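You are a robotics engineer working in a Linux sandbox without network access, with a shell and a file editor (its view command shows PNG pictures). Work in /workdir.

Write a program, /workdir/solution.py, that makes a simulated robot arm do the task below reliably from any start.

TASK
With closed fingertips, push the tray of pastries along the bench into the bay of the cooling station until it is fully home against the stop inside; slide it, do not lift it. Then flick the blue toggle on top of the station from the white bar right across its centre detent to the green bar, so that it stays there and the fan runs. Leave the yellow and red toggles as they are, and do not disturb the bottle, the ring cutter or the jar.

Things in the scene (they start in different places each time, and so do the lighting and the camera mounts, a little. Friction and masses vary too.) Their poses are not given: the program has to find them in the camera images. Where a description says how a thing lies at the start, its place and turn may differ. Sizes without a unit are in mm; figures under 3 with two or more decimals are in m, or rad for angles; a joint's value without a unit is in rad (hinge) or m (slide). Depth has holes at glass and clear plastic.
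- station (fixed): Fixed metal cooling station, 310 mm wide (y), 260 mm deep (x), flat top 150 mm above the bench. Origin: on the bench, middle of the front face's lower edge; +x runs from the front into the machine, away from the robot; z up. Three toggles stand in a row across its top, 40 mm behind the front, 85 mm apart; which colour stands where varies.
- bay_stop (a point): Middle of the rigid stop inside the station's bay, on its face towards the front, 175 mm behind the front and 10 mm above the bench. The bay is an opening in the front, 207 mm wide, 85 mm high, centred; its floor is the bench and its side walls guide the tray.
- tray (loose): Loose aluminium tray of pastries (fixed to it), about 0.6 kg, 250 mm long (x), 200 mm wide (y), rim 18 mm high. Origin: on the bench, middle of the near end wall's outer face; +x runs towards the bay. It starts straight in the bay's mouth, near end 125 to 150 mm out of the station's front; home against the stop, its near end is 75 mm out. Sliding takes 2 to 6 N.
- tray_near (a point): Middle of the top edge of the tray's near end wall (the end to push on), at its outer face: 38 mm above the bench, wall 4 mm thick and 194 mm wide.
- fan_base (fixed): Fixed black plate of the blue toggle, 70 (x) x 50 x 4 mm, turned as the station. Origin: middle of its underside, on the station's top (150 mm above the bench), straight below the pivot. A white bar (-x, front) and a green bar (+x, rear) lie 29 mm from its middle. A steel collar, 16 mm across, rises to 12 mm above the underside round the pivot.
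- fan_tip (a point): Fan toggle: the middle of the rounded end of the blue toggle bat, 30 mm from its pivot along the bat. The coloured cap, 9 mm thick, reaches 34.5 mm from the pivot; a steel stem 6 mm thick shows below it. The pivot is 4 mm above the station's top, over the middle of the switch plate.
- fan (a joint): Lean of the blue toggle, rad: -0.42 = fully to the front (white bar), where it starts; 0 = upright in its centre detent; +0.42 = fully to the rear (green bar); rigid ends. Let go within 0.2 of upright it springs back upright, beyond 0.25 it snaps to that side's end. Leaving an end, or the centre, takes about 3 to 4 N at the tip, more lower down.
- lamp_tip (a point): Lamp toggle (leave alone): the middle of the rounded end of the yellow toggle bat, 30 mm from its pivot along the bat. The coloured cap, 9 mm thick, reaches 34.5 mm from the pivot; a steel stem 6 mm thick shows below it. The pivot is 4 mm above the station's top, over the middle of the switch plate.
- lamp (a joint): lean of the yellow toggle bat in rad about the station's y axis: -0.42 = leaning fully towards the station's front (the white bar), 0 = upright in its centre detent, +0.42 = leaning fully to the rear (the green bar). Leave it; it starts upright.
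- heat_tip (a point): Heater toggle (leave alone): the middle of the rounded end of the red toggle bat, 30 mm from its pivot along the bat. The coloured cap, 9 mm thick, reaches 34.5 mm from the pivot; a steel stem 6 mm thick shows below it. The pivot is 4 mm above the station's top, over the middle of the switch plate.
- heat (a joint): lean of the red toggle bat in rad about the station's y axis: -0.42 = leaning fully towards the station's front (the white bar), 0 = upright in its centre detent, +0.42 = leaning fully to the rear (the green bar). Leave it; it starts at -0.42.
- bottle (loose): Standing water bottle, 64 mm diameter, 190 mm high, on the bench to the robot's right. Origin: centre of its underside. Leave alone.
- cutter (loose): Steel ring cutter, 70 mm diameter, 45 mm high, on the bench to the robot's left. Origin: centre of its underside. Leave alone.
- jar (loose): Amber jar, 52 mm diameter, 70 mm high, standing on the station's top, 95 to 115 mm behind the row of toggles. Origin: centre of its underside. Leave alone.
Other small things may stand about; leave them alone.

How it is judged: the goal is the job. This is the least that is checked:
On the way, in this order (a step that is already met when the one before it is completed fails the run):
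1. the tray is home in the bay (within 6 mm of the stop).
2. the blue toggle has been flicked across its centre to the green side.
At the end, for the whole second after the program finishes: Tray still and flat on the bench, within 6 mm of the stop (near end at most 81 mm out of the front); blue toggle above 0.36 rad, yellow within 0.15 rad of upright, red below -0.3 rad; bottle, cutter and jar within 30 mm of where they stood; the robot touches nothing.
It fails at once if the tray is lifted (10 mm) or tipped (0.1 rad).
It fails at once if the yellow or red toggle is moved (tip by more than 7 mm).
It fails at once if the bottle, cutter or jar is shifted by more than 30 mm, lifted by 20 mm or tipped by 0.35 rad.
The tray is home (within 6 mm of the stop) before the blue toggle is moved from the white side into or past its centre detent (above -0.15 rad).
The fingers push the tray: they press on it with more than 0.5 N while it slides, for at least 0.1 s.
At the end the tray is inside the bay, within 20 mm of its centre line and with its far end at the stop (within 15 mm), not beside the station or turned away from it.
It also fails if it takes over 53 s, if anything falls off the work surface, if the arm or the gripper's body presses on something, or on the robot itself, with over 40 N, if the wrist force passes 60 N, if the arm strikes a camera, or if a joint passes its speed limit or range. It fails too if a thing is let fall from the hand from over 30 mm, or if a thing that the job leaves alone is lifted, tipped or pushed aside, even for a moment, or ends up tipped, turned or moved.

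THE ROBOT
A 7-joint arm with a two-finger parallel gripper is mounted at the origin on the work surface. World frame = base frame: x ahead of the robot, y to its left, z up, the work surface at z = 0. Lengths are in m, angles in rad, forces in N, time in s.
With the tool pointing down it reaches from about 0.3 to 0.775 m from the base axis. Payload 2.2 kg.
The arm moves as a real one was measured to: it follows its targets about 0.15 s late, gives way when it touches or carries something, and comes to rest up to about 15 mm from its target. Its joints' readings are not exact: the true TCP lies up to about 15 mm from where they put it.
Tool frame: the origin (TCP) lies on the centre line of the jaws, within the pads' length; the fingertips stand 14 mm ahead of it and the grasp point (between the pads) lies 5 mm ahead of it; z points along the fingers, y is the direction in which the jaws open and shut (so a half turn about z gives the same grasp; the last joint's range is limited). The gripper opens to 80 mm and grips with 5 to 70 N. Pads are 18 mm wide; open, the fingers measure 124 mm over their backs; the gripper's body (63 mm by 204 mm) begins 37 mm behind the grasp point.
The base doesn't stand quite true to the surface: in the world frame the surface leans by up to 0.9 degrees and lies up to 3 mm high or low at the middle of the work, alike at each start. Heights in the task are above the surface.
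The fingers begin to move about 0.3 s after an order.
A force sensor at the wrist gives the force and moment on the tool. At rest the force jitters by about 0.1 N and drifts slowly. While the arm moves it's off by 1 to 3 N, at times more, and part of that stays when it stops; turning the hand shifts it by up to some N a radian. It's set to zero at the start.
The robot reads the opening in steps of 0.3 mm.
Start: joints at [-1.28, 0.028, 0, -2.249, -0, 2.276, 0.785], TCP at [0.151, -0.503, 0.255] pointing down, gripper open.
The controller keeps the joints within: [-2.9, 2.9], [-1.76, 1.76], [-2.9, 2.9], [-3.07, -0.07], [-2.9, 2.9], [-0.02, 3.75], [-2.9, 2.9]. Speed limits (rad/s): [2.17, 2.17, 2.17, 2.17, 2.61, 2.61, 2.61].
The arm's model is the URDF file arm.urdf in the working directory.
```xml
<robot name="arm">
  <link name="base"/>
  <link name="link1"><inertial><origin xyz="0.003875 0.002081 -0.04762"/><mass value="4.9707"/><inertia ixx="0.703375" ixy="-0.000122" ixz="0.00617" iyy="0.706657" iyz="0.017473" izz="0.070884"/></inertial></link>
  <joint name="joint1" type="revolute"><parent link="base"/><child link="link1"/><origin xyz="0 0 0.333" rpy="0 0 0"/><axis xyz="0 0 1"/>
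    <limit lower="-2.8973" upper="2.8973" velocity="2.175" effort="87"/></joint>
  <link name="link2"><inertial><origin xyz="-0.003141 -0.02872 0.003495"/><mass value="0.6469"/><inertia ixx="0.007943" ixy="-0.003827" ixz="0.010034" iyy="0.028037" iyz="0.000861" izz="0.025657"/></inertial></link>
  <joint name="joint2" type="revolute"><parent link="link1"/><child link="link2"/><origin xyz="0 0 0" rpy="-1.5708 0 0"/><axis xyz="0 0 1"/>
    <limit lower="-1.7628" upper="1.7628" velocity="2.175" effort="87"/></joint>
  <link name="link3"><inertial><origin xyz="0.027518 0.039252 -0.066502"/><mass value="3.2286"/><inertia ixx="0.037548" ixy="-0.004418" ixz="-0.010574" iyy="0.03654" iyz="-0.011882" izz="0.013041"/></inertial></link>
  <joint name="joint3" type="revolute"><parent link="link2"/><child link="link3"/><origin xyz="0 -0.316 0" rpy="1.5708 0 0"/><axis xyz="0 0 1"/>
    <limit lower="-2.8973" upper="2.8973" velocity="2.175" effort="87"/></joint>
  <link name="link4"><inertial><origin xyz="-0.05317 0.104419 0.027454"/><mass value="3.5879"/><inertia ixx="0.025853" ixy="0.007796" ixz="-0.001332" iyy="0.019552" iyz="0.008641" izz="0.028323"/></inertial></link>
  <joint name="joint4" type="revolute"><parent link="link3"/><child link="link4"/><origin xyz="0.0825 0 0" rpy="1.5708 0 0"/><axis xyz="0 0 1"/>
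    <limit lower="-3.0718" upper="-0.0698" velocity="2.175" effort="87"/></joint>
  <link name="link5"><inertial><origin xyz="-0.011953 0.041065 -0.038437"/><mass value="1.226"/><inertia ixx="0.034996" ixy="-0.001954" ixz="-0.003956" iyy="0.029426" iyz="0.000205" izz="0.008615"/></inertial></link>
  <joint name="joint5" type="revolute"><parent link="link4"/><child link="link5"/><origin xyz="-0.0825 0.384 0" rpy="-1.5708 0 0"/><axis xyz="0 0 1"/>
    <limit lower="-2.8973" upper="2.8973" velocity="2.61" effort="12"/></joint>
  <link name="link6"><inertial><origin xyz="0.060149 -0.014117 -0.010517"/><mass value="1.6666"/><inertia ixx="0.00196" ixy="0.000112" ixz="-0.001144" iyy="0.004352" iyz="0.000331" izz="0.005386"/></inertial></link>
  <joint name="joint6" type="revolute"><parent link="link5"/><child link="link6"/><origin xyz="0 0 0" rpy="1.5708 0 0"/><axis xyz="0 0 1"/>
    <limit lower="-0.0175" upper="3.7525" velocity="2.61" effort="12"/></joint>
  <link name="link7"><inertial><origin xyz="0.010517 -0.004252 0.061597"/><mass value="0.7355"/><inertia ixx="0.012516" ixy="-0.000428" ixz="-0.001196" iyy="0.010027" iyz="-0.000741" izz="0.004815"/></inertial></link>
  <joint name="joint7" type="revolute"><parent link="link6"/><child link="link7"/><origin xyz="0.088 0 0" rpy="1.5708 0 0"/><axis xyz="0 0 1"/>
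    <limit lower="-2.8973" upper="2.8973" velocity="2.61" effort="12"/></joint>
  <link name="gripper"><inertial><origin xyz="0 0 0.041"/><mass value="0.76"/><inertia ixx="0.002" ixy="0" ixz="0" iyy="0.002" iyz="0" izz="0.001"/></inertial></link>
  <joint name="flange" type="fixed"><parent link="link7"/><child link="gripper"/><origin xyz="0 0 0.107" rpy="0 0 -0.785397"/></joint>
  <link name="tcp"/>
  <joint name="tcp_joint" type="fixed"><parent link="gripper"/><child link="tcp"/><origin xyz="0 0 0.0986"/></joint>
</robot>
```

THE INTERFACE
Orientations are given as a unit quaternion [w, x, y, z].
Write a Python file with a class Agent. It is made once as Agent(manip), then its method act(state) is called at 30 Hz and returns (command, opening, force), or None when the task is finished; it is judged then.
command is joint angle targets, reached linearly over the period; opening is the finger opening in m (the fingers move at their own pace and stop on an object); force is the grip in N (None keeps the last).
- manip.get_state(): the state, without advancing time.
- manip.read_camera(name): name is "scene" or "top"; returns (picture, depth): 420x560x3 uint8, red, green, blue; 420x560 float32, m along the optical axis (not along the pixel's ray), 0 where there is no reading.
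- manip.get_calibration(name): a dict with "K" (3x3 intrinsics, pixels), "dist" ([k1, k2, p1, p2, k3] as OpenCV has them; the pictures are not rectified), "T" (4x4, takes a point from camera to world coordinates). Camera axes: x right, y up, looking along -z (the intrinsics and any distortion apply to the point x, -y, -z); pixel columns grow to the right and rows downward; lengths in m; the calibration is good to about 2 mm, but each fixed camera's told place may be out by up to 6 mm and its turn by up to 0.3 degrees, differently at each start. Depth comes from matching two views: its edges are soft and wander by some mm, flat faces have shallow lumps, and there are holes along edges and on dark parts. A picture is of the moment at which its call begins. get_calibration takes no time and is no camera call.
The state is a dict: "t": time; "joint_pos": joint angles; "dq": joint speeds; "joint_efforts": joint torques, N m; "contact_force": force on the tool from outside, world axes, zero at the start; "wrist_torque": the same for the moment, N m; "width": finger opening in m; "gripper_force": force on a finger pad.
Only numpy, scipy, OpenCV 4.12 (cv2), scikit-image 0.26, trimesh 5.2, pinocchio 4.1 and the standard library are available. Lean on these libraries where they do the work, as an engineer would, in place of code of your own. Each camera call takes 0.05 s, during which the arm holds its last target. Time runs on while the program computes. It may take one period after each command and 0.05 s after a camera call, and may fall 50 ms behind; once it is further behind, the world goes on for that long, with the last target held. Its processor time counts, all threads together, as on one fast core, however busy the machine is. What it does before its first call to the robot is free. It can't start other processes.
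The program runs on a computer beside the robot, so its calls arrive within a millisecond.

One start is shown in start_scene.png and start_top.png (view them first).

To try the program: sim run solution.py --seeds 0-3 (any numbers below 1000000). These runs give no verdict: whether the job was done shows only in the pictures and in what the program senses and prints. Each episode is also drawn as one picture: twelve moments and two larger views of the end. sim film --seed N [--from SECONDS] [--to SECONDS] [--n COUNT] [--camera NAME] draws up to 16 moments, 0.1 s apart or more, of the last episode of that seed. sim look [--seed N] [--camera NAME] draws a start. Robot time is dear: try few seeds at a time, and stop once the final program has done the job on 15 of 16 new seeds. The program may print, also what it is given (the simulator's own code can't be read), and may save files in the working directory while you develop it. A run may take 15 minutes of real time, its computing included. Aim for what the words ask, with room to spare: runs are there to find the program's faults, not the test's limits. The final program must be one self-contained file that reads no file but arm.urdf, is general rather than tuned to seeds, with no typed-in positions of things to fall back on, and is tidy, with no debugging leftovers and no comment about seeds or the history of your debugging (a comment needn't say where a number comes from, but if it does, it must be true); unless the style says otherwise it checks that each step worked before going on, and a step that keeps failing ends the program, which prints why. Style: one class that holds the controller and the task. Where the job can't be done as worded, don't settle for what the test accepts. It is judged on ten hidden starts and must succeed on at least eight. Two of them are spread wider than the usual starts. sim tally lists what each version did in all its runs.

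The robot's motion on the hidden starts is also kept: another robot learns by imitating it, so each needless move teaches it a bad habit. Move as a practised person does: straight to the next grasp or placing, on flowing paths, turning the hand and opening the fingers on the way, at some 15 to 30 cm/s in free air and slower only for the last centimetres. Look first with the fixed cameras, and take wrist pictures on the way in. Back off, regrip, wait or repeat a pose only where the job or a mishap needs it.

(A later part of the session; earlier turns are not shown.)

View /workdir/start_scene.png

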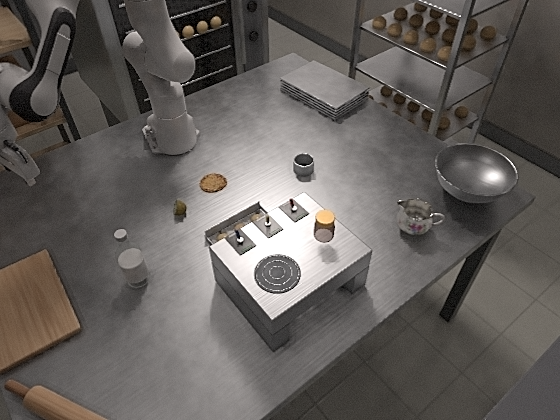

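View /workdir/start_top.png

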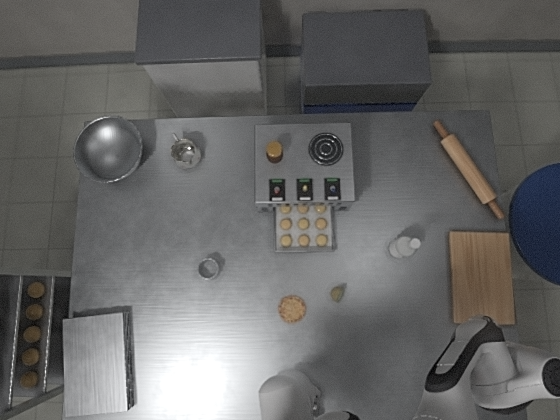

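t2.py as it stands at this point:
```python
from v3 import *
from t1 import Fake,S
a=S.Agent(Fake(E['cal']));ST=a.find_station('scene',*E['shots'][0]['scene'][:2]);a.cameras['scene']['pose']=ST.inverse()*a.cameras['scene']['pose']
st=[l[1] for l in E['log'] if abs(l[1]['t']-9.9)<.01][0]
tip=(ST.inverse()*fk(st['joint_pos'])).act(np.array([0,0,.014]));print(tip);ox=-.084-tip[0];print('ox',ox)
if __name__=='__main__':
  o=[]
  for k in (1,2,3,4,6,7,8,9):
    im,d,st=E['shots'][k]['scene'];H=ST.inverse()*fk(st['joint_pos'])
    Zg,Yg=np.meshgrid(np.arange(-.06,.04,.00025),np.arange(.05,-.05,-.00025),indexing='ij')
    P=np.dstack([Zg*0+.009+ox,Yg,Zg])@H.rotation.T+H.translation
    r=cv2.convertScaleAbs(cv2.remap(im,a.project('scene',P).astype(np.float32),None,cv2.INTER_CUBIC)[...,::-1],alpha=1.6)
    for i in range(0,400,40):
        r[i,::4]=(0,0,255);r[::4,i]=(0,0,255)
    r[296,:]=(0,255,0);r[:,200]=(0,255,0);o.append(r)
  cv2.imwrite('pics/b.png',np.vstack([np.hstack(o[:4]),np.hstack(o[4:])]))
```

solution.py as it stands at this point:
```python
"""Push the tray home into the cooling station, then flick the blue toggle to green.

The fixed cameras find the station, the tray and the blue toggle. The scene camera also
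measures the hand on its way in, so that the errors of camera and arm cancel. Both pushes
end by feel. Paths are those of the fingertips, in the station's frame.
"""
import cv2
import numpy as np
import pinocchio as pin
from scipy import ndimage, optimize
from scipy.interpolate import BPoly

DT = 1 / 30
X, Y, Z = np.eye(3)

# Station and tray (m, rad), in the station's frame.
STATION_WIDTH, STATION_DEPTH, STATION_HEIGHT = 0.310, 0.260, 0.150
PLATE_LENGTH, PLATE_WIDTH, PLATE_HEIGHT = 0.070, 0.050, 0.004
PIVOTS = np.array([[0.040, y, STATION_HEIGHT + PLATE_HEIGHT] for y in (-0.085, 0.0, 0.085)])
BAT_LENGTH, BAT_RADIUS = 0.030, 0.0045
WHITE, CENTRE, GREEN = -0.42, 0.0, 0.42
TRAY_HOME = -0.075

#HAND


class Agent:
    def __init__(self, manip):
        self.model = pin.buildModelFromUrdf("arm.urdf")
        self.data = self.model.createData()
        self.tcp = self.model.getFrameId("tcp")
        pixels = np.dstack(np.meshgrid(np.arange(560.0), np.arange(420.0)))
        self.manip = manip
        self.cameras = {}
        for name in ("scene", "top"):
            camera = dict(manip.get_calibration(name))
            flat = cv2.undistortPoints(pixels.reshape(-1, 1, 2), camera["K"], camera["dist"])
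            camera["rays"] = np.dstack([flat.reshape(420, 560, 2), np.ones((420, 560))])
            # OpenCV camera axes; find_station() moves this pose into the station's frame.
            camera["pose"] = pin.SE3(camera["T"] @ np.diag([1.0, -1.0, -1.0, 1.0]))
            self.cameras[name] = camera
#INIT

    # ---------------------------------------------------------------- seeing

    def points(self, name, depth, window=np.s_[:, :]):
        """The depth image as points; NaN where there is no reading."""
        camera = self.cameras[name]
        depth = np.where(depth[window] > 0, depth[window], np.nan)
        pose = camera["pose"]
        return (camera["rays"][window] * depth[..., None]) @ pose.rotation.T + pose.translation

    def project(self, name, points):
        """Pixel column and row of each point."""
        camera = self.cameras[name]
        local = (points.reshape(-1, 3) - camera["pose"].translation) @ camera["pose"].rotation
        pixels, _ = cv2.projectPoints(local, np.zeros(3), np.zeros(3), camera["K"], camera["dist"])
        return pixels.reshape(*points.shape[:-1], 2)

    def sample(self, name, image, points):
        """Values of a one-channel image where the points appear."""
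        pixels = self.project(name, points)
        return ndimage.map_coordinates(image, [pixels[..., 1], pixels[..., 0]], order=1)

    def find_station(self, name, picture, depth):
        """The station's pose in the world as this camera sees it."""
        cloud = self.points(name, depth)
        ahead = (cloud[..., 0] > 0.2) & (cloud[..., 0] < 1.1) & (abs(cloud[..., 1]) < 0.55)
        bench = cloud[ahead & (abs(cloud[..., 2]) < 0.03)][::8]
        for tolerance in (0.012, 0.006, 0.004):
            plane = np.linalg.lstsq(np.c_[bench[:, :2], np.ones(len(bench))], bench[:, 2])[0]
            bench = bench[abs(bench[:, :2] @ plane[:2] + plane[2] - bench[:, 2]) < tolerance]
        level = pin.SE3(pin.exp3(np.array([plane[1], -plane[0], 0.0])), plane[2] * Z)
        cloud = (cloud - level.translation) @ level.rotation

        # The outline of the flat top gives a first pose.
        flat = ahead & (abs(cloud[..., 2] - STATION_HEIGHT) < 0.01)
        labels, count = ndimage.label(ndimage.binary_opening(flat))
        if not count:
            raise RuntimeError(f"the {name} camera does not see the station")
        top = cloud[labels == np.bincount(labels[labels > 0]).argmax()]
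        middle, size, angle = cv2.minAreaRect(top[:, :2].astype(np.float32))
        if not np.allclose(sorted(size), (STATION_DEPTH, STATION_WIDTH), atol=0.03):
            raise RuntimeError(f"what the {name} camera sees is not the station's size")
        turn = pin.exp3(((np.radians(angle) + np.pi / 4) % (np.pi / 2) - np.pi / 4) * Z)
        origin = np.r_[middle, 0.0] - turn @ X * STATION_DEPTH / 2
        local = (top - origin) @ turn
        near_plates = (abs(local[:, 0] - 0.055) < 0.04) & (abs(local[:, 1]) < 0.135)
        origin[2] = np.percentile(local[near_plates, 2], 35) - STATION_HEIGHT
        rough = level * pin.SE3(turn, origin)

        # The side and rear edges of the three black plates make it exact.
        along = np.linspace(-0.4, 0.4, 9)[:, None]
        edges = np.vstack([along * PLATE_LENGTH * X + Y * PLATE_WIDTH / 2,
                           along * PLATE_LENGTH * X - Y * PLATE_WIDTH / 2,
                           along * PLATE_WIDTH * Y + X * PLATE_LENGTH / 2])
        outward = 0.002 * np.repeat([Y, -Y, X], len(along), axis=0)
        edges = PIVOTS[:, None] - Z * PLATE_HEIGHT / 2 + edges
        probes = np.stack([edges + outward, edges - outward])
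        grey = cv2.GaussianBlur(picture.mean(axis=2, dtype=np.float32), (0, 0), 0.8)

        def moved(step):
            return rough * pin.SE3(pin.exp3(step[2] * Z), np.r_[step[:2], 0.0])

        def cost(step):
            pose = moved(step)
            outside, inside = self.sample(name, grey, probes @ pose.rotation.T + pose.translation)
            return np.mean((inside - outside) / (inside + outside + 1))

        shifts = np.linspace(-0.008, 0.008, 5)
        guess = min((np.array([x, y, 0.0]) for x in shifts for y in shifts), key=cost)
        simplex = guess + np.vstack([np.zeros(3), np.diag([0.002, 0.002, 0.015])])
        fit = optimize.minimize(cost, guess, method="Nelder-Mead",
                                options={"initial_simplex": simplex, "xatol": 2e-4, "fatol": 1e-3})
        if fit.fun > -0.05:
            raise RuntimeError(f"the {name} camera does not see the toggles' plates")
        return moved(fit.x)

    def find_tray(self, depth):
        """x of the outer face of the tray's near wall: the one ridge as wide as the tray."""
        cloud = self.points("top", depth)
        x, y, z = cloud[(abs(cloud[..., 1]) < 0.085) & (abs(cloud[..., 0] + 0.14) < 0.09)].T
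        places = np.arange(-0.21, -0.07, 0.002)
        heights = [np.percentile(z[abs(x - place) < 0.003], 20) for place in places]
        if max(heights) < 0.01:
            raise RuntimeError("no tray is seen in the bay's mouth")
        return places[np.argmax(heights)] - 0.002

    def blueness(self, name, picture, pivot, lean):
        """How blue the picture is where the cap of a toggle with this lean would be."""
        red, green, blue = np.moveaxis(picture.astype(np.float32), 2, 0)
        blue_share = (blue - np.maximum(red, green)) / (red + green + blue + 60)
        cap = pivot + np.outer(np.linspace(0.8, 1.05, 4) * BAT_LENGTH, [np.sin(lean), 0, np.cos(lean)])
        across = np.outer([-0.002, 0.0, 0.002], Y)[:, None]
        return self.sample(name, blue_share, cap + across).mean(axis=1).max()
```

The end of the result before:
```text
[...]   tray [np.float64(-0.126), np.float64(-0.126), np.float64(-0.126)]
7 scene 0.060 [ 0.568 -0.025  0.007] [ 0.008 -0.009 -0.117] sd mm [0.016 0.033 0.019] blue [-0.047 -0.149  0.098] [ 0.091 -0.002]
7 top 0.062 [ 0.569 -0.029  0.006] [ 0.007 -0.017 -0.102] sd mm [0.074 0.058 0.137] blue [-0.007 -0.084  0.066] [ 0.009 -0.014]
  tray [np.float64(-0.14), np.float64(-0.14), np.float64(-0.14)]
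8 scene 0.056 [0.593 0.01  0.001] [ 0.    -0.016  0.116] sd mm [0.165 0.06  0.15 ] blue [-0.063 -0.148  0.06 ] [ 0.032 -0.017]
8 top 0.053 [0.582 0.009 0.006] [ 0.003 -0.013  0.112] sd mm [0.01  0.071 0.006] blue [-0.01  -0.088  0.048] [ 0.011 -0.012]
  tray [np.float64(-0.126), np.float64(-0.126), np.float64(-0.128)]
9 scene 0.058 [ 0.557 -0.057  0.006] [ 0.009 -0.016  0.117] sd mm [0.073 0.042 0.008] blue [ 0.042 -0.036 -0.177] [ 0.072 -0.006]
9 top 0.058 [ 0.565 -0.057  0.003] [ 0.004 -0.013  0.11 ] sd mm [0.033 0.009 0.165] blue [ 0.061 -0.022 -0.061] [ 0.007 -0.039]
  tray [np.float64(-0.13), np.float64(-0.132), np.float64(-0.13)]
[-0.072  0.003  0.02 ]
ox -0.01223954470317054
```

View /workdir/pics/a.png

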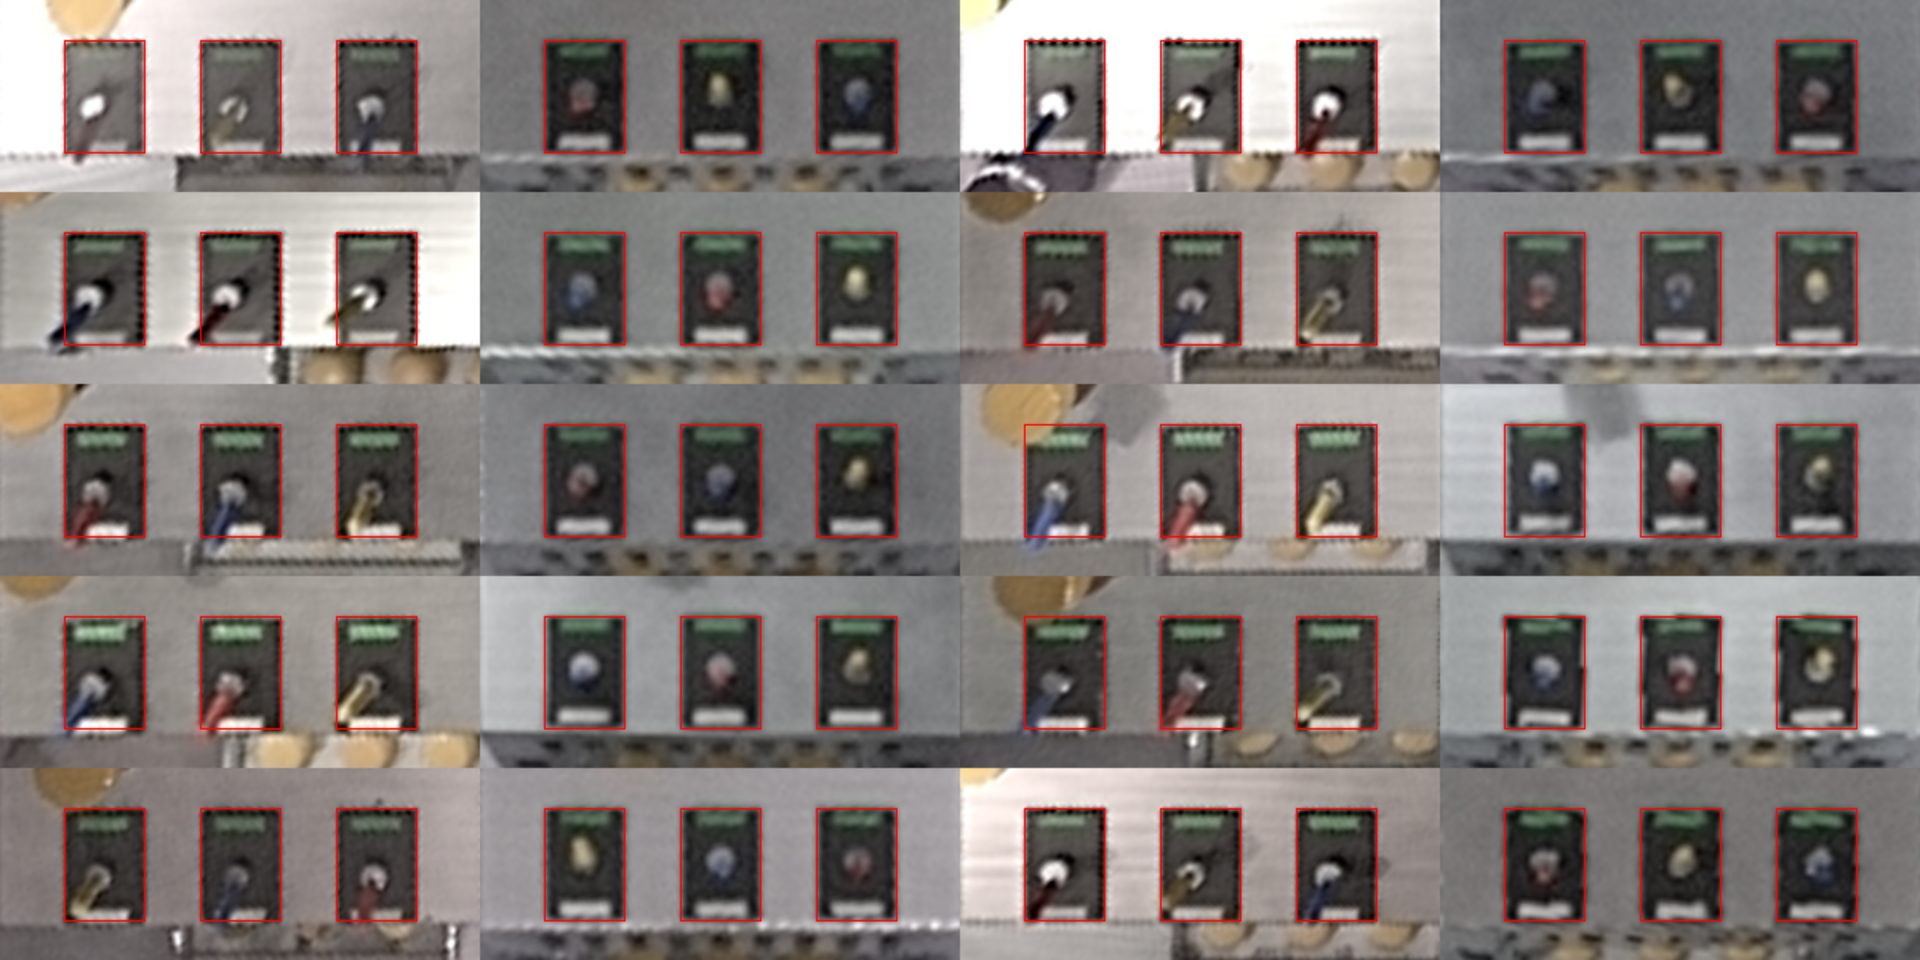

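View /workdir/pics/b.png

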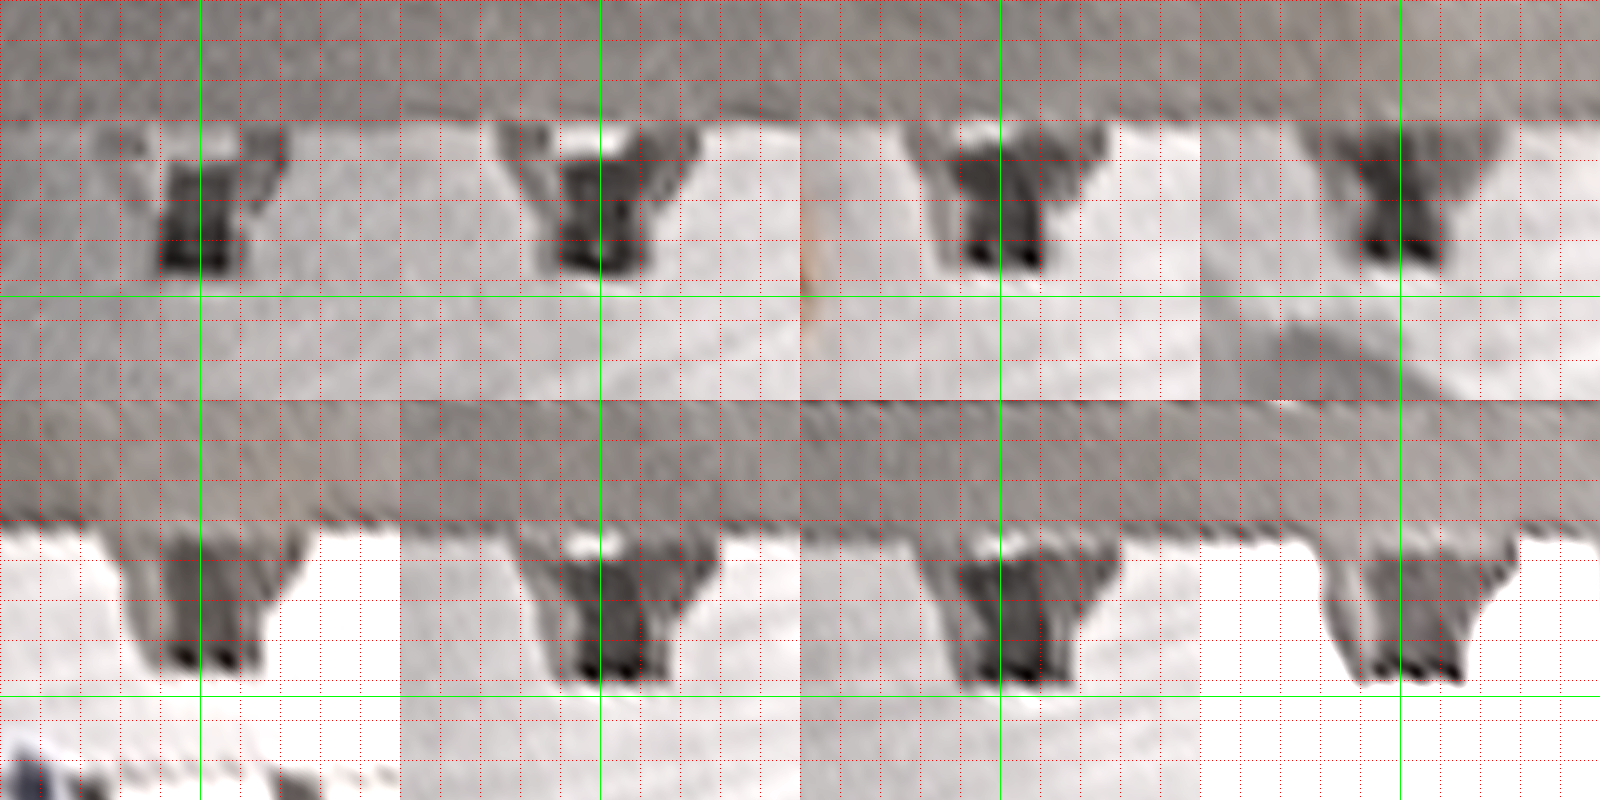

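```bash
cd /workdir; cat > t3.py <<'E'
from t2 import *
from scipy import optimize
off={2:(-12.2,0,-5.5),3:(-12.2,-1.5,-6),4:(-12.2,-1,-7),6:(-12.2,-1.5,-6),7:(-12.2,-2.5,-3.5),8:(-12.2,-4,-3),9:(-12.2,-4,-3.5)}
A=[]
for k,o in off.items():
    im,d,st=E['shots'][k]['scene'];H=ST.inverse()*fk(st['joint_pos'])
    L=(a.points('scene',d)-H.translation)@H.rotation*1e3-o
    L=L[(abs(L[...,0])<70)&(abs(L[...,1])<130)&(L[...,2]<0)&(L[...,2]>-230)];A.append(L)
A=np.vstack(A)
np.set_printoptions(precision=0,suppress=True,linewidth=250)
print('x(y,z)');ys=np.arange(-100,101,10);print('    ',ys*1.)
for z in range(-220,-20,10):
    print(z,np.array([np.median(A[m,0]) if (m:=(abs(A[:,1]-y)<4)&(abs(A[:,2]-z)<4)&(A[:,0]>0)).sum()>3 else np.nan for y in ys]))
print('top z(x,y)');ys=np.arange(-100,101,10)
for x in range(-40,50,10):
    print(x,np.array([np.median(A[m,2]) if (m:=(abs(A[:,1]-y)<4)&(abs(A[:,0]-x)<4)&(A[:,2]<-85)&(A[:,2]>-150)).sum()>3 else np.nan for y in ys]))
np.set_printoptions(precision=1)
for z in range(-220,-100,10):
    p=A[(abs(A[:,2]-z)<5)&(np.hypot(A[:,0],A[:,1])<58)&(A[:,0]>0)]
    f=optimize.least_squares(lambda c:np.hypot(*(p[:,:2]-c[:2]).T)-c[2],[0,0,44],loss='cauchy');print(z,f.x,np.median(abs(f.fun)).round(1),np.median(np.hypot(*p[:,:2].T)).round(1))
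print('end y(x,z)')
for z in range(-130,-30,10):
    print(z,np.array([np.median(A[m,1]) if (m:=(abs(A[:,0]-x)<4)&(abs(A[:,2]-z)<5)&(A[:,1]>75)).sum()>2 else np.nan for x in range(-20,30,10)]))
# lag
L=[l for l in E['log'] if l[0]!='turn'];t=np.array([l[1]['t'] for l in L]);c=np.array([l[3] for l in L]);m=np.array([fk(l[1]['joint_pos']).act(np.array([0,0,.014])) for l in L])
ok=np.array([l[0] in('go','down','left') for l in L])
for d in (.033,.067,.1,.133,.167,.2):
  for tau in(.01,.04,.08,.12,.16):
    tt=np.arange(0,t[-1],.002);tk=np.c_[t+1/30,np.r_[t[1:],t[-1]+1/30]+1e-6].ravel()
    u=np.array([np.interp(tt-d+1/30,tk,np.repeat(c[:,i],2)) for i in range(3)]).T
    from scipy.signal import lfilter
    k=np.exp(-.002/tau);y=lfilter([1-k],[1,-k],u-u[0],axis=0)+u[0]
    e=y[np.minimum((t/.002).astype(int),len(y)-1)]-m;print(d,tau,(e[ok].std(0)*1e3),end=' | ')
  print()
E
python t3.py
```

```text
[-0.072  0.003  0.02 ]
ox -0.01223954470317054
x(y,z)
     [-100.  -90.  -80.  -70.  -60.  -50.  -40.  -30.  -20.  -10.    0.   10.   20.   30.   40.   50.   60.   70.   80.   90.  100.]
-220 [nan nan nan nan nan nan 12. 34. 41. 45. 47. 47. 43. 36. 24.  5. nan nan nan nan nan]
-210 [nan nan nan nan nan nan 11. 33. 41. 46. 47. 46. 43. 36. 25.  7. nan nan nan nan nan]
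-200 [nan nan nan nan nan nan 11. 29. 40. 46. 47. 46. 43. 38. 24.  5. nan nan nan nan nan]
-190 [nan nan nan nan nan nan  9. 29. 40. 45. 47. 45. 42. 37. 22. nan nan nan nan nan nan]
-180 [nan nan nan nan nan nan  9. 27. 38. 43. 44. 43. 40. 33. 19. nan nan nan nan nan nan]
-170 [nan nan nan nan nan nan nan 26. 36. 41. 43. 42. 38. 32. 16. nan nan nan nan nan nan]
-160 [nan nan nan nan nan nan nan 26. 38. 43. 44. 43. 40. 33. 18. nan nan nan nan nan nan]
-150 [nan nan nan nan nan nan  8. 30. 40. 43. 45. 44. 41. 35. 22.  7. nan nan nan nan nan]
-140 [nan nan nan nan nan nan 17. 30. 40. 45. 46. 45. 41. 36. 26. 13.  6. nan nan nan nan]
-130 [nan nan nan nan nan nan 18. 31. 41. 45. 46. 45. 42. 39. 36. 28. 19. 16. 15. nan nan]
-120 [nan nan  7. nan nan  6. 18. 32. 41. 45. 46. 44. 41. 38. 35. 33. 32. 30. 23. 16. nan]
-110 [nan  4.  5.  5.  6.  7. 19. 31. 40. 44. 45. 43. 39. 36. 33. 32. 32. 31. 30. 15. nan]
-100 [ 3.  6. 12. 13. 13. 14. 21. 30. 36. 40. 40. 40. 36. 31. 29. 29. 29. 28. 27. 13. nan]
-90 [ 3. 10. 18. 19. 18. 19. 21. 26. 31. 33. 33. 31. 27. 25. 24. 23. 22. 22. 23. 16.  8.]
-80 [ 4. 12. 19. 19. 17. 17. 19. 21. 25. 27. 27. 23. 18. 16. 18. 19. 17. 18. 20. 21. 11.]
-70 [nan 17. 19. 18. 17. 17. 17. 19. 19. 20. 18. 18. 15. 15. 15. 16. 15. 15. 17. 19. 13.]
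-60 [nan 16. 19. 20. 19. 18. 18. 18. 18. 18. 17. 16. 15. 16. 16. 16. 16. 15. 16. 19. 13.]
-50 [ 6. 17. 18. 19. 19. 19. 18. 18. 18. 17. 16. 17. 17. 16. 16. 16. 16. 16. 16. 17. 11.]
-40 [10. 15. 18. 19. 17. 16. 16. 16. 16. 17. 17. 16. 16. 16. 16. 15. 15. 15. 15. 15.  7.]
-30 [ 6. 11. 12. 12. 10. 11. 12. 11. 13. 14. 12. 12. 13. 11. 12.  9.  9.  8.  9.  8. nan]
top z(x,y)
-40 [  nan   nan   nan   nan   nan   nan   nan   nan   nan   nan   nan   nan   nan   nan -122. -122.   nan -114. -104.   nan   nan]
-30 [  nan   nan   nan   nan   nan   nan   nan   nan   nan   nan   nan   nan   nan   nan -132. -130. -126. -122. -108.   nan   nan]
-20 [  nan  -97.   nan   nan   nan   nan   nan   nan   nan   nan   nan   nan   nan   nan -141. -135. -131. -127. -122.  -88.   nan]
-10 [ -95.   nan   nan -107.   nan -127.   nan   nan   nan   nan   nan   nan   nan   nan -143. -136. -133. -129. -124.  -94.   nan]
0 [ -97. -104. -108. -109. -108. -114.   nan   nan   nan   nan   nan   nan   nan   nan   nan -136. -133. -128. -125.  -99.   nan]
10 [  nan  -97. -103. -103. -102. -106. -124.   nan   nan   nan   nan   nan   nan   nan -145. -136. -132. -128. -125.  -98.   nan]
20 [  nan  -93.  -93.  -94.  -94.  -93. -104.  -91.   nan   nan   nan   nan  -89.  -89. -141. -134. -130. -125. -122.  -96.   nan]
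30 [  nan   nan   nan   nan   nan   nan   nan -120.  -89.  -87.  -90.  -91.  -93. -114. -133. -121. -119. -117. -115. -114.   nan]
40 [  nan   nan   nan   nan   nan   nan   nan -120. -129. -124. -122. -119. -128. -129. -128. -123.   nan   nan   nan   nan   nan]
-220 [ 4.3  2.8 42.8] 1.3 47.0
-210 [ 4.4  2.7 42.8] 1.4 46.9
-200 [ 5.1  2.8 42.2] 1.3 46.9
-190 [ 5.6  3.  40.9] 1.4 46.3
-180 [ 5.2  3.3 39.2] 1.4 44.2
-170 [ 4.   3.1 39.1] 1.3 43.2
-160 [ 3.   2.4 41.2] 1.4 44.2
-150 [ 3.3  2.5 42.3] 1.3 45.5
-140 [ 0.7  3.  45.1] 1.6 46.7
-130 [-5.8  5.3 51.9] 1.8 47.6
-120 [-8.7  4.8 54.3] 1.5 46.4
-110 [-15.4   4.   59.6] 2.0 46.0
end y(x,z)
-130 [77.3 78.5 78.1 78.5 78.8]
-120 [80.5 82.1 82.9 84.4 83.5]
-110 [81.5 83.9 87.1 88.4 87.5]
-100 [ nan 87.3 88.9 89.3 87. ]
-90 [88.3 91.2 92.1 92.2 88.4]
-80 [91.8 95.  95.5 95.  87.6]
-70 [92.6 95.5 97.9 97.5 88.7]
-60 [96.6 96.4 99.  94.8 88.7]
-50 [ nan 96.7 98.7 91.2 88. ]
-40 [ nan 96.9 97.3 89.5 86.5]
0.033 0.01 [ 4.9 19.4  9.1] | 0.033 0.04 [ 3.8 15.8  7.7] | 0.033 0.08 [ 3.  11.1  6. ] | 0.033 0.12 [3.5 7.1 4.5] | 0.033 0.16 [4.7 5.4 3.3] | 
0.067 0.01 [ 3.7 15.3  7.5] | 0.067 0.04 [ 3.1 11.7  6.2] | 0.067 0.08 [3.4 7.2 4.6] | 0.067 0.12 [4.7 4.6 3.2] | 0.067 0.16 [6.2 6.2 2.5] | 
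0.1 0.01 [ 3.1 11.3  6.1] | 0.1 0.04 [3.4 7.8 4.9] | 0.1 0.08 [4.5 4.2 3.3] | 0.1 0.12 [6.1 5.1 2.3] | 0.1 0.16 [7.8 8.9 2.3] | 
0.133 0.01 [3.5 7.4 4.7] | 0.133 0.04 [4.4 4.3 3.5] | 0.133 0.08 [5.9 4.1 2.2] | 0.133 0.12 [7.7 8.  2. ] | 0.133 0.16 [ 9.4 12.4  2.9] | 
0.167 0.01 [4.5 3.9 3.4] | 0.167 0.04 [5.8 3.5 2.3] | 0.167 0.08 [7.5 7.2 1.8] | 0.167 0.12 [ 9.3 11.8  2.7] | 0.167 0.16 [11.  16.2  4. ] | 
0.2 0.01 [5.9 3.5 2.2] | 0.2 0.04 [7.3 6.3 1.7] | 0.2 0.08 [ 9.1 11.   2.4] | 0.2 0.12 [10.9 15.6  3.8] | 0.2 0.16 [12.6 20.1  5.3] |
```

```bash
cd /workdir; python - <<'E'
s=open('solution.py').read()
s=s.replace("from scipy import ndimage, optimize\nfrom scipy.interpolate import BPoly\n","from scipy import interpolate, ndimage, optimize, spatial\n")
s=s.replace("import cv2\n","from collections import deque\n\nimport cv2\n",1)
s=s.replace("#HAND\n",'''# Hand and arm.
TIP = 0.014 * Z             # fingertips in the tool frame
PAD = 0.009                 # from the fingers' centre line to the side that pushes
LAG = 0.18                  # s from a target being sent until the arm is there
TRIM_GAIN = 3.0             # 1/s, integral correction of sideways and height errors
GRIP = 20.0                 # N

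# Motion.
TRAY_PUSH_HEIGHT = 0.020    # fingertips halfway up the tray's end wall
FLICK_HEIGHT = 0.173        # fingertips between the toggle's collar and the end of its cap
TRAVEL_SPEED, SLIDE_SPEED, TOUCH_SPEED = 0.28, 0.07, 0.035
ACCELERATION = 0.7
JAM_FORCE = 18.0            # N, more than either push should ever need
TRIES = 3
''')
s=s.replace("#INIT\n",'''        self.hand_points, self.hand_normals = self.hand_surface()

        self.state = manip.get_state()
        self.joints = np.array(self.state["joint_pos"])
        self.station = None             # pose in the world, as the scene camera sees it
        self.goal = None                # where the fingertips are meant to be
        self.yaw = None
        self.offset = np.zeros(3)       # seen fingertips minus those of the joint readings
        self.shift = np.zeros(3)        # the part of the offset blended into the motion so far
        self.trim = np.zeros(3)
        self.sent = deque(maxlen=12)    # recent (time, x, y, z) aims
        self.forces = deque(maxlen=6)   # recent forces against the push
        self.steps = self.task()

    def act(self, state):
        self.state = state
        try:
            return next(self.steps), 0.0, GRIP
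        except StopIteration:
            print("done: the tray is home and the blue toggle is on green")
        except RuntimeError as problem:
            print("stopped:", problem)
        return None

    # ---------------------------------------------------------------- the task

    def task(self):
        wall, pivot = self.survey()
        yield from self.push_tray(wall)
        yield from self.flick(pivot)

    def survey(self):
        """Fix the station's frame; return the x of the tray's near wall and the blue pivot."""
        for _ in range(TRIES):
            views = {name: self.manip.read_camera(name) for name in self.cameras}
            try:
                stations = {name: self.find_station(name, *views[name]) for name in views}
                break
            except RuntimeError as error:
                problem = error
        else:
            raise problem
        for name, camera in self.cameras.items():
            camera["pose"] = stations[name].actInv(camera["pose"])
        self.station = stations["scene"]
        hand = self.hand_pose(self.joints)
        self.goal = hand.act(TIP)
        self.yaw = np.arctan2(hand.rotation[1, 0], hand.rotation[0, 0])

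        blue = [sum(self.blueness(name, views[name][0], pivot, WHITE) for name in views)
                for pivot in PIVOTS]
        if max(blue) - np.median(blue) < 0.03:
            raise RuntimeError("no toggle is clearly the blue one")
        return self.find_tray(views["top"][1]), PIVOTS[np.argmax(blue)]

    def push_tray(self, wall):
        """Swing in above the bottle, drop behind the tray and slide it to the stop."""
        x, z = wall - PAD, TRAY_PUSH_HEIGHT
        high = self.goal[2] + 0.01
        yield from self.follow([[x - 0.07, -0.2, high], [x - 0.045, 0, high], [x - 0.04, 0, 0.12],
                                [x - 0.04, 0, z + 0.012], [x - 0.028, 0, z], [x - 0.012, 0, z]],
                               end_speed=SLIDE_SPEED, look_within=0.17)
        home = TRAY_HOME - PAD
        for _ in range(TRIES):
            reached, blocked = yield from self.push(SLIDE_SPEED, home, slack=0.006, force=8.0)
            if blocked and abs(reached - home) < 0.006:
                return
            yield from self.follow([[reached - 0.025, 0, z]])
            self.locate_hand()
        raise RuntimeError(f"the tray does not seat: its end is {-reached - PAD:.3f} m out")

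    def flick(self, pivot):
        """Rise in front of the station, push the blue toggle over, lift away and look."""
        x, y, z = pivot[0] - PAD, pivot[1], FLICK_HEIGHT
        clear, low = TRAY_HOME - PAD - 0.018, TRAY_PUSH_HEIGHT
        way = [[clear + 0.008, 0, low], [clear, 0, low + 0.004], [clear, 0, 0.07],
               [clear + 0.01, 0.7 * y, z], [x - 0.075, y, z]]
        # A finger's edge touches the bat here when that leans fully to the green bar.
        over = x + (z - pivot[2]) * np.tan(GREEN) - BAT_RADIUS / np.cos(GREEN)
        for _ in range(TRIES):
            yield from self.follow(way + [[x - 0.045, y, z], [x - 0.028, y, z]],
                                   end_speed=TOUCH_SPEED, look_within=0.07)
            reached, _ = yield from self.push(TOUCH_SPEED, over, slack=0.003, force=7.0)
            yield from self.follow([[reached - 0.012, y, z], [reached - 0.025, y, z + 0.01],
                                    [reached - 0.045, y, z + 0.055]])
            picture, _ = self.manip.read_camera("scene")
            if max((WHITE, CENTRE, GREEN),
                   key=lambda lean: self.blueness("scene", picture, pivot, lean)) == GREEN:
                return
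            way = [[x - 0.09, y, z + 0.04], [x - 0.09, y, z]]
        raise RuntimeError("the blue toggle does not stay at the green bar")

    # ---------------------------------------------------------------- moving

    def hand_pose(self, joints):
        """The tool frame in the station's frame, going by joint angles alone."""
        pin.framesForwardKinematics(self.model, self.data, np.asarray(joints))
        return self.station.actInv(self.data.oMf[self.tcp])

    def command(self):
        """Joint targets that bring the fingertips to the goal, the hand pointing down."""
        now = self.state["t"]
        self.forces.append(-self.station.rotation[:, 0] @ self.state["contact_force"])
        self.shift += 0.2 * (self.offset - self.shift)
        aim = self.goal - self.shift
        self.sent.append([now, *aim])
        times, *aims = np.transpose(self.sent)
        due = np.array([np.interp(now - LAG, times, axis) for axis in aims])
        error = due - self.hand_pose(self.state["joint_pos"]).act(TIP)
        # Along x the arm is left to give way, as that is the direction of both pushes.
        self.trim = np.clip(self.trim + TRIM_GAIN * DT * error * (Y + Z), -0.015, 0.015)

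        turn = pin.rpy.rpyToMatrix(np.pi, 0.0, self.yaw)
        target = self.station * pin.SE3(turn, aim + self.trim - turn @ TIP)
        for _ in range(2):
            jacobian = pin.computeFrameJacobian(self.model, self.data, self.joints, self.tcp, pin.LOCAL)
            miss = pin.log6(self.data.oMf[self.tcp].actInv(target)).vector
            # Joint 3 stays at zero, which keeps the elbow up.
            step = np.linalg.solve(np.vstack([jacobian, np.eye(7)[2]]), np.r_[miss, -self.joints[2]])
            self.joints = np.clip(self.joints + step, self.model.lowerPositionLimit + 0.03,
                                  self.model.upperPositionLimit - 0.03)
        return self.joints

    def follow(self, corners, end_speed=0.0, look_within=None):
        """Move on a spline guided by the corners, squaring the hand to the station.

        The hand is measured in passing when look_within metres of the way remain.
        """
        corners = np.vstack([self.goal, corners])
        degree = min(3, len(corners) - 1)
        knots = np.pad(np.linspace(0, 1, len(corners) - degree + 1), degree, mode="edge")
        path = interpolate.BSpline(knots, corners, degree)(np.linspace(0, 1, 200))
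        chords = np.diff(path, axis=0)
        lengths = np.linalg.norm(chords, axis=1)
        way = np.r_[0, np.cumsum(lengths)]
        bend = np.linalg.norm(np.diff(chords / lengths[:, None], axis=0), axis=1) / lengths[1:]
        limit = np.r_[0, np.minimum(TRAVEL_SPEED ** 2, ACCELERATION / (bend + 1e-6)), end_speed ** 2]
        speed = np.sqrt((limit + 2 * ACCELERATION * abs(way[:, None] - way)).min(axis=1))
        times = np.r_[0, np.cumsum(2 * lengths / (speed[1:] + speed[:-1]))]

        start, yaw, looks = self.state["t"], self.yaw, 0
        while True:
            elapsed = self.state["t"] - start + DT
            gone = np.interp(elapsed, times, way)
            self.goal = np.array([np.interp(gone, way, axis) for axis in path.T])
            self.yaw = yaw * (1 - min(1.0, gone / way[-1] / 0.75))
            yield self.command()
            if elapsed >= times[-1]:
                return
            if look_within and way[-1] - gone < look_within:
                looks += 1
                if self.locate_hand():
                    look_within = None
                elif looks == TRIES:
                    raise RuntimeError("the scene camera cannot make out the hand")

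    def push(self, speed, end, slack, force):
        """Push along x until a stop expected at x = end resists with this force.

        Returns the x that the fingers reached and whether something blocked them.
        """
        unloaded = np.median(self.forces)
        while True:
            reached = (self.hand_pose(self.state["joint_pos"]).act(TIP) + self.offset)[0]
            load = min(self.forces[-1], self.forces[-2]) - unloaded
            if load > (force if reached > end - slack else JAM_FORCE):
                return reached, True
            if reached > end + 0.010 or self.goal[0] > end + 0.050:
                return reached, False
            self.goal = self.goal + X * DT * np.interp(end - reached, [0.015, 0.030], [TOUCH_SPEED, speed])
            yield self.command()
''')
s+='''
    @staticmethod
    def hand_surface():
        """Points and normals, in the tool frame, of four faces that the scene camera sees."""
        def grid(first, second):
            return [axis.ravel() for axis in np.meshgrid(np.linspace(*first), np.linspace(*second))]

        def face(point, normal):
            return np.transpose(np.broadcast_arrays(*point, *normal))

        angle, z = grid((-0.6, 1.2, 8), (-0.205, -0.150, 6))
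        wrist = face((0.004 + 0.0415 * np.cos(angle), 0.003 + 0.0415 * np.sin(angle), z),
                     (np.cos(angle), np.sin(angle), 0))
        y, z = grid((-0.075, 0.075, 12), (-0.070, -0.045, 3))
        front = face((0.017, y, z), X)
        x, z = grid((-0.010, 0.005, 3), (-0.075, -0.050, 4))
        end = face((x, 0.097, z), Y)
        x, y = grid((-0.012, 0.015, 5), (0.054, 0.076, 5))
        shoulder = face((x, y, -0.1325 + 0.37 * (y - 0.060)), (0, 0.347, -0.938))
        return np.hsplit(np.vstack([wrist, front, end, shoulder]), 2)

    def locate_hand(self):
        """Measure the offset of the hand by point-to-plane matching; False if it fits badly."""
        hand = self.hand_pose(self.manip.get_state()["joint_pos"])
        _, depth = self.manip.read_camera("scene")
        points = self.hand_points @ hand.rotation.T + hand.translation
        normals = self.hand_normals @ hand.rotation.T
        pixels = self.project("scene", points).astype(int)
        (left, top), (right, bottom) = np.maximum(pixels.min(axis=0) - 20, 0), pixels.max(axis=0) + 20
        cloud = self.points("scene", depth, np.s_[top:bottom, left:right]).reshape(-1, 3)
        cloud = cloud[np.isfinite(cloud[:, 0])]
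        if len(cloud) < len(points):
            return False
        tree = spatial.cKDTree(cloud)
        offset = self.offset.copy()
        for scale in np.geomspace(0.03, 0.004, 15):
            distance, nearest = tree.query(points + offset)
            gap = np.sum((cloud[nearest] - points - offset) * normals, axis=1)
            weight = 1 / (1 + (distance / scale) ** 2)
            offset += np.linalg.lstsq(normals * weight[:, None], gap * weight)[0]
        if np.mean(distance < 0.005) < 0.75 or np.linalg.norm(offset) > 0.04:
            return False
        self.offset = offset
        return True
'''
open('solution.py','w').write(s)
E
cat > t4.py <<'E'
from t2 import *
import time
a.station=ST
for k in (2,3,4,5,6,7,8,9):
    im,d,st=E['shots'][k]['scene'];a.manip.get_state=lambda:st;a.manip.read_camera=lambda n:(im,d)
    r=[]
    for o in [(0,0,0),(.015,.015,0),(-.012,0,.03),(-.012,0,-.022),(-.035,0,0),(-.01,-.025,0),(-.01,.03,0)]:
        a.offset=np.array(o,float);t=time.time();ok=a.locate_hand();t=time.time()-t;r.append((a.offset*1e3).round(1) if ok else None)
    print(k,round(t,3),*r)
E
sed -i 's/    def get_calibration(s,n).*/&\n    def get_state(s):return {"joint_pos":np.zeros(7)}/' t1.py; python t4.py
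cat > dbg_tail.py <<'E'

import pickle as _pk, time as _tm
_A=Agent
class _M:
    def __init__(s,m,o):s.m=m;s.o=o
    def get_state(s):return s.m.get_state()
    def get_calibration(s,n):return s.m.get_calibration(n)
    def read_camera(s,n):
        st=s.m.get_state();r=s.m.read_camera(n);s.o.append((n,*r,st));return r
class Agent(_A):
    def __init__(s,m):
        s.shots=[];s.log=[];s.ev=[];s.tag='';_A.__init__(s,_M(m,s.shots))
    def locate_hand(s):
        ok=_A.locate_hand(s);print('hand',round(s.state['t'],2),ok,(s.offset*1e3).round(1));s.ev.append((len(s.shots)-1,s.offset.copy()));return ok
    def survey(s):
        r=_A.survey(s);print('station',s.station.translation.round(3),round(pin.rpy.matrixToRpy(s.station.rotation)[2],3),'wall',round(r[0],3),'y',r[1][1]);s.pivot=r[1];return r
    def push(s,speed,end,*a,**k):
        s.tag='push';r=yield from _A.push(s,speed,end,*a,**k);s.tag=''
        print('push',round(s.state['t'],2),'past end mm %.1f'%((r[0]-end)*1e3),r[1]);return r
    def act(s,st):
        r=_A.act(s,st)
        if r is None:
            print('lean',[round(s.blueness('scene',s.shots[-1][1],s.pivot,l),3) for l in(WHITE,CENTRE,GREEN)])
            _pk.dump(dict(log=s.log,shots=s.shots,ev=s.ev,station=s.station,cams={n:{k:v for k,v in c.items() if k!='rays'} for n,c in s.cameras.items()},pivot=s.pivot),open('data/r_%d.pkl'%(_tm.time()*1000),'wb'))
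        else: s.log.append((s.tag,st['t'],s.goal.copy(),s.hand_pose(st['joint_pos']).act(TIP)+s.offset,st['contact_force']@s.station.rotation,s.trim.copy(),st['joint_pos']))
        return r
E
cat > dump.py <<'E'
import pickle,glob,sys,numpy as np
np.set_printoptions(precision=1,suppress=True,linewidth=200)
R=pickle.load(open(sorted(glob.glob('data/r_*'))[int(sys.argv[1])],'rb'));t0=float(sys.argv[2]) if len(sys.argv)>2 else 0
for i,(tag,t,g,p,F,tr,q) in enumerate(R['log']):
    if t>=t0 and (tag and g[2]>.1 or i%3==0):print('%4s %.2f'%(tag,t),g*1e3,p*1e3,F,tr*1e3)
E
```

```text
[-0.072  0.003  0.02 ]
ox -0.01223954470317054
2 0.01 [-12.1   2.7   4.2] [-12.1   2.7   4.2] [-12.1   2.7   4.2] [-12.1   2.7   4.2] [-12.1   2.7   4.2] [-12.1   2.7   4.2] [-12.1   2.7   4.2]
3 0.01 [-12.4   3.6   6.5] [-12.3   3.6   6.1] [-12.4   3.6   6.5] [-12.4   3.6   6.5] [-12.4   3.6   6.5] [-12.4   3.6   6.5] [-12.4   3.6   6.5]
4 0.01 [-14.1   2.4   5.9] [-14.2   2.3   5.8] [-14.    2.4   6.5] [-14.1   2.4   5.9] [-14.1   2.4   6.2] [-14.    2.5   5.9] [-14.1   2.4   6.5]
5 0.01 [-13.5   2.2   5.1] [-13.5   2.2   5.1] [-13.5   2.2   5.1] [-13.5   2.2   5. ] [-13.6   2.2   5. ] [-13.6   2.2   5. ] [-13.6   2.2   5. ]
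6 0.01 [-12.7   3.9   3.4] [-12.7   3.9   3.4] [-12.7   3.9   3.8] [-12.7   3.9   3.8] [-12.7   3.9   3.8] [-12.7   3.9   3.8] [-12.7   3.9   3.8]
7 0.006 [-10.9   1.1   3.3] [-10.9   1.1   3.3] [-11.    1.1   3.3] [-10.9   1.1   3.3] [-10.9   1.1   3.3] [-10.9   1.1   3.3] [-10.9   1.1   3.3]
8 0.006 [-11.9   2.9   2.9] [-11.9   2.9   2.9] [-11.9   2.9   2.9] [-11.9   2.9   2.9] [-11.9   2.9   2.9] [-11.9   2.9   2.9] [-11.9   2.9   2.9]
9 0.006 [-12.4   3.1   3.7] [-12.4   3.1   3.7] [-12.4   3.1   3.7] [-12.4   3.    3.7] [-12.4   3.    3.7] [-12.4   3.    3.7] [-12.4   3.    3.7]
```

```bash
cd /workdir; cat solution.py dbg_tail.py > dbg.py; sim run dbg.py --seeds 1; python dump.py -1
```

```text
seed 1: stopped at 0.96 s: joint 6 passed its speed limit (0.96 s, 0.18 s of it while the program computed)
  peaks (forces smoothed over 0.04 s; joint_speed as a share of its limit): {'wrist_N': 49.14, 'joint_speed': 1.12}
  printed:
    station [0.548 0.143 0.001] 0.175 wall -0.142 y 0.085
seed 1 drawn, picture: /workdir/pics/film_12_1.png
1 run
Traceback (most recent call last):
  File "/workdir/dump.py", line 3, in <module>
    R=pickle.load(open(sorted(glob.glob('data/r_*'))[int(sys.argv[1])],'rb'));t0=float(sys.argv[2]) if len(sys.argv)>2 else 0
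                       ~~~~~~~~~~~~~~~~~~~~~~~~~~~~~^^^^^^^^^^^^^^^^^^
IndexError: list index out of range
```

```bash
cd /workdir; python - <<'E'
s=open('solution.py').read()
s=s.replace("target = self.station * pin.SE3(turn, aim + self.trim - turn @ TIP)","target = pin.SE3(turn, aim + self.trim - turn @ TIP)")
s=s.replace("miss = pin.log6(self.data.oMf[self.tcp].actInv(target)).vector","miss = pin.log6(self.hand_pose(self.joints).actInv(target)).vector")
s=s.replace("""        wall, pivot = self.survey()
""","""        wall, pivot = self.survey()
        yield self.joints
""")
open('solution.py','w').write(s)
E
cat > mock.py <<'E'
import pickle,numpy as np,solution as S,sys
np.set_printoptions(precision=2,suppress=True,linewidth=200)
for seed in range(10):
    D=pickle.load(open(f'data/s{seed}.pkl','rb'))
    class M:
        st=dict(D['state'])
        def get_state(s):return s.st
        def get_calibration(s,n):return D[n+'_cal']
        def read_camera(s,n):return D[n][0]
    m=M();a=S.Agent(m);a.locate_hand=lambda:True;Q=[m.st['joint_pos']]*5;G=[]
    while (r:=a.act(m.st)) is not None and len(Q)<330:
        Q.append(r[0]);p=a.hand_pose(Q[-5]).act(S.TIP);G.append(a.goal)
        f=max(0,p[0]+.084)*3e3 if p[2]<.038 else max(0,p[0]-.035)*3e3*(p[2]<.18)
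        m.st=dict(t=m.st['t']+1/30,joint_pos=Q[-5],contact_force=-f*a.station.rotation[:,0])
    Q=np.array(Q);print(seed,abs(np.diff(Q,axis=0)).max(0)*30,abs(np.diff(Q,2,axis=0)).max()*900,Q.min(0),Q.max(0))
    if seed==0:
        G=np.array(G)
        for i in range(1,len(G),5):print(round(i/30,2),(G[i]*1e3).round(),round(np.linalg.norm(G[i]-G[i-1])*30,2))
E
python mock.py
```

```text
0 [0.78 0.97 0.   0.84 0.43 0.9  0.41] 12.923861752522456 [-1.28 -0.49  0.   -2.76 -0.    2.27  0.73] [ 0.06  0.44  0.   -1.99  0.05  2.96  1.01]
0.03 [-315. -558.  241.] 0.09
0.2 [-311. -544.  241.] 0.09
0.37 [-302. -516.  242.] 0.23
0.53 [-289. -472.  243.] 0.28
0.7 [-276. -427.  244.] 0.28
0.87 [-264. -382.  245.] 0.28
1.03 [-251. -337.  246.] 0.28
1.2 [-239. -292.  247.] 0.28
1.37 [-228. -247.  247.] 0.28
1.53 [-216. -202.  247.] 0.28
1.7 [-206. -156.  246.] 0.28
1.87 [-197. -111.  243.] 0.28
2.03 [-190.  -65.  235.] 0.28
2.2 [-184.  -27.  215.] 0.23
2.37 [-180.   -7.  184.] 0.24
2.53 [-178.   -0.  140.] 0.28
2.7 [-177.    0.   93.] 0.28
2.87 [-175.    0.   50.] 0.22
3.03 [-167.    0.   26.] 0.11
3.2 [-150.    0.   20.] 0.09
3.37 [-140.    0.   20.] 0.07
3.53 [-128.    0.   20.] 0.07
3.7 [-116.    0.   20.] 0.07
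3.87 [-105.    0.   20.] 0.07
4.03 [-95.   0.  20.] 0.05
4.2 [-89.   0.  20.] 0.03
4.37 [-83.   0.  20.] 0.03
4.53 [-77.   0.  20.] 0.03
4.7 [-75.   0.  20.] 0.02
4.87 [-91.   0.  21.] 0.12
5.03 [-100.   -0.   33.] 0.12
5.2 [-101.   -5.   64.] 0.24
5.37 [-98. -22. 106.] 0.28
5.53 [-90. -46. 145.] 0.26
5.7 [-75. -65. 167.] 0.17
5.87 [-48. -80. 173.] 0.23
6.03 [-13. -85. 173.] 0.17
6.2 [  3. -85. 173.] 0.05
6.37 [  8. -85. 173.] 0.03
6.53 [ 13. -85. 173.] 0.03
6.7 [ 19. -85. 173.] 0.03
6.87 [ 25. -85. 173.] 0.03
7.03 [ 31. -85. 173.] 0.03
7.2 [ 37. -85. 173.] 0.04
7.37 [ 43. -85. 173.] 0.04
7.53 [ 42. -85. 173.] 0.06
7.7 [ 23. -85. 182.] 0.17
7.87 [  4. -85. 210.] 0.18
8.03 [ -4. -85. 226.] 0.06
8.2 [ -6. -85. 228.] 0.02
8.37 [-23. -85. 222.] 0.15
8.53 [-48. -85. 207.] 0.15
8.7 [-53. -85. 190.] 0.1
8.87 [-36. -85. 177.] 0.17
9.03 [ -7. -85. 173.] 0.14
9.2 [  4. -85. 173.] 0.03
9.37 [ 10. -85. 173.] 0.03
9.53 [ 16. -85. 173.] 0.03
9.7 [ 22. -85. 173.] 0.03
9.87 [ 27. -85. 173.] 0.03
10.03 [ 33. -85. 173.] 0.04
10.2 [ 39. -85. 173.] 0.04
10.37 [ 45. -85. 173.] 0.04
10.53 [ 35. -85. 174.] 0.1
10.7 [ 14. -85. 192.] 0.21
1 [0.81 1.07 0.   0.89 0.58 0.98 0.59] 17.73038402935856 [-1.28 -0.55  0.   -2.82 -0.    2.26  0.65] [ 0.42  0.45  0.   -1.95  0.03  3.03  1.03]
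2 [0.77 0.94 0.   0.87 0.57 0.87 0.52] 16.991129346271734 [-1.28 -0.49  0.   -2.75 -0.    2.27  0.73] [ 0.13  0.49  0.   -1.89  0.05  2.96  1.05]
3 [0.76 1.03 0.   0.91 0.6  0.93 0.58] 17.86756522359215 [-1.28 -0.46  0.   -2.78 -0.    2.28  0.69] [ 0.25  0.49  0.   -1.88  0.03  3.02  1.  ]
4 [0.7  0.88 0.   0.92 0.39 0.82 0.36] 11.651762859052843 [-1.28 -0.36  0.   -2.64 -0.    2.23  0.74] [-0.01  0.51  0.   -1.79  0.02  2.91  0.93]
5 [0.85 0.89 0.   0.98 0.4  0.83 0.4 ] 12.075137520612214 [-1.28 -0.6   0.   -2.84 -0.    2.19  0.73] [ 0.4   0.54  0.   -1.66  0.01  2.92  1.27]
6 [0.81 1.   0.   0.84 0.65 0.92 0.62] 19.517237725496 [-1.28 -0.54  0.   -2.79 -0.    2.26  0.71] [ 0.21  0.45  0.   -2.    0.04  3.    1.02]
7 [0.77 1.03 0.   0.89 0.45 0.96 0.44] 13.613310440372693 [-1.28 -0.48  0.   -2.8  -0.    2.26  0.7 ] [ 0.12  0.43  0.   -1.93  0.05  2.99  1.02]
8 [0.66 0.93 0.   0.88 0.64 0.86 0.62] 19.34893383233337 [-1.28 -0.28  0.   -2.69 -0.    2.28  0.61] [ 0.16  0.49  0.   -1.9   0.02  2.96  0.83]
9 [0.65 1.01 0.   0.89 0.66 0.94 0.65] 19.83705276324024 [-1.28 -0.35  0.   -2.78  0.    2.27  0.37] [-0.13  0.43  0.   -1.93  0.09  2.99  0.79]
```

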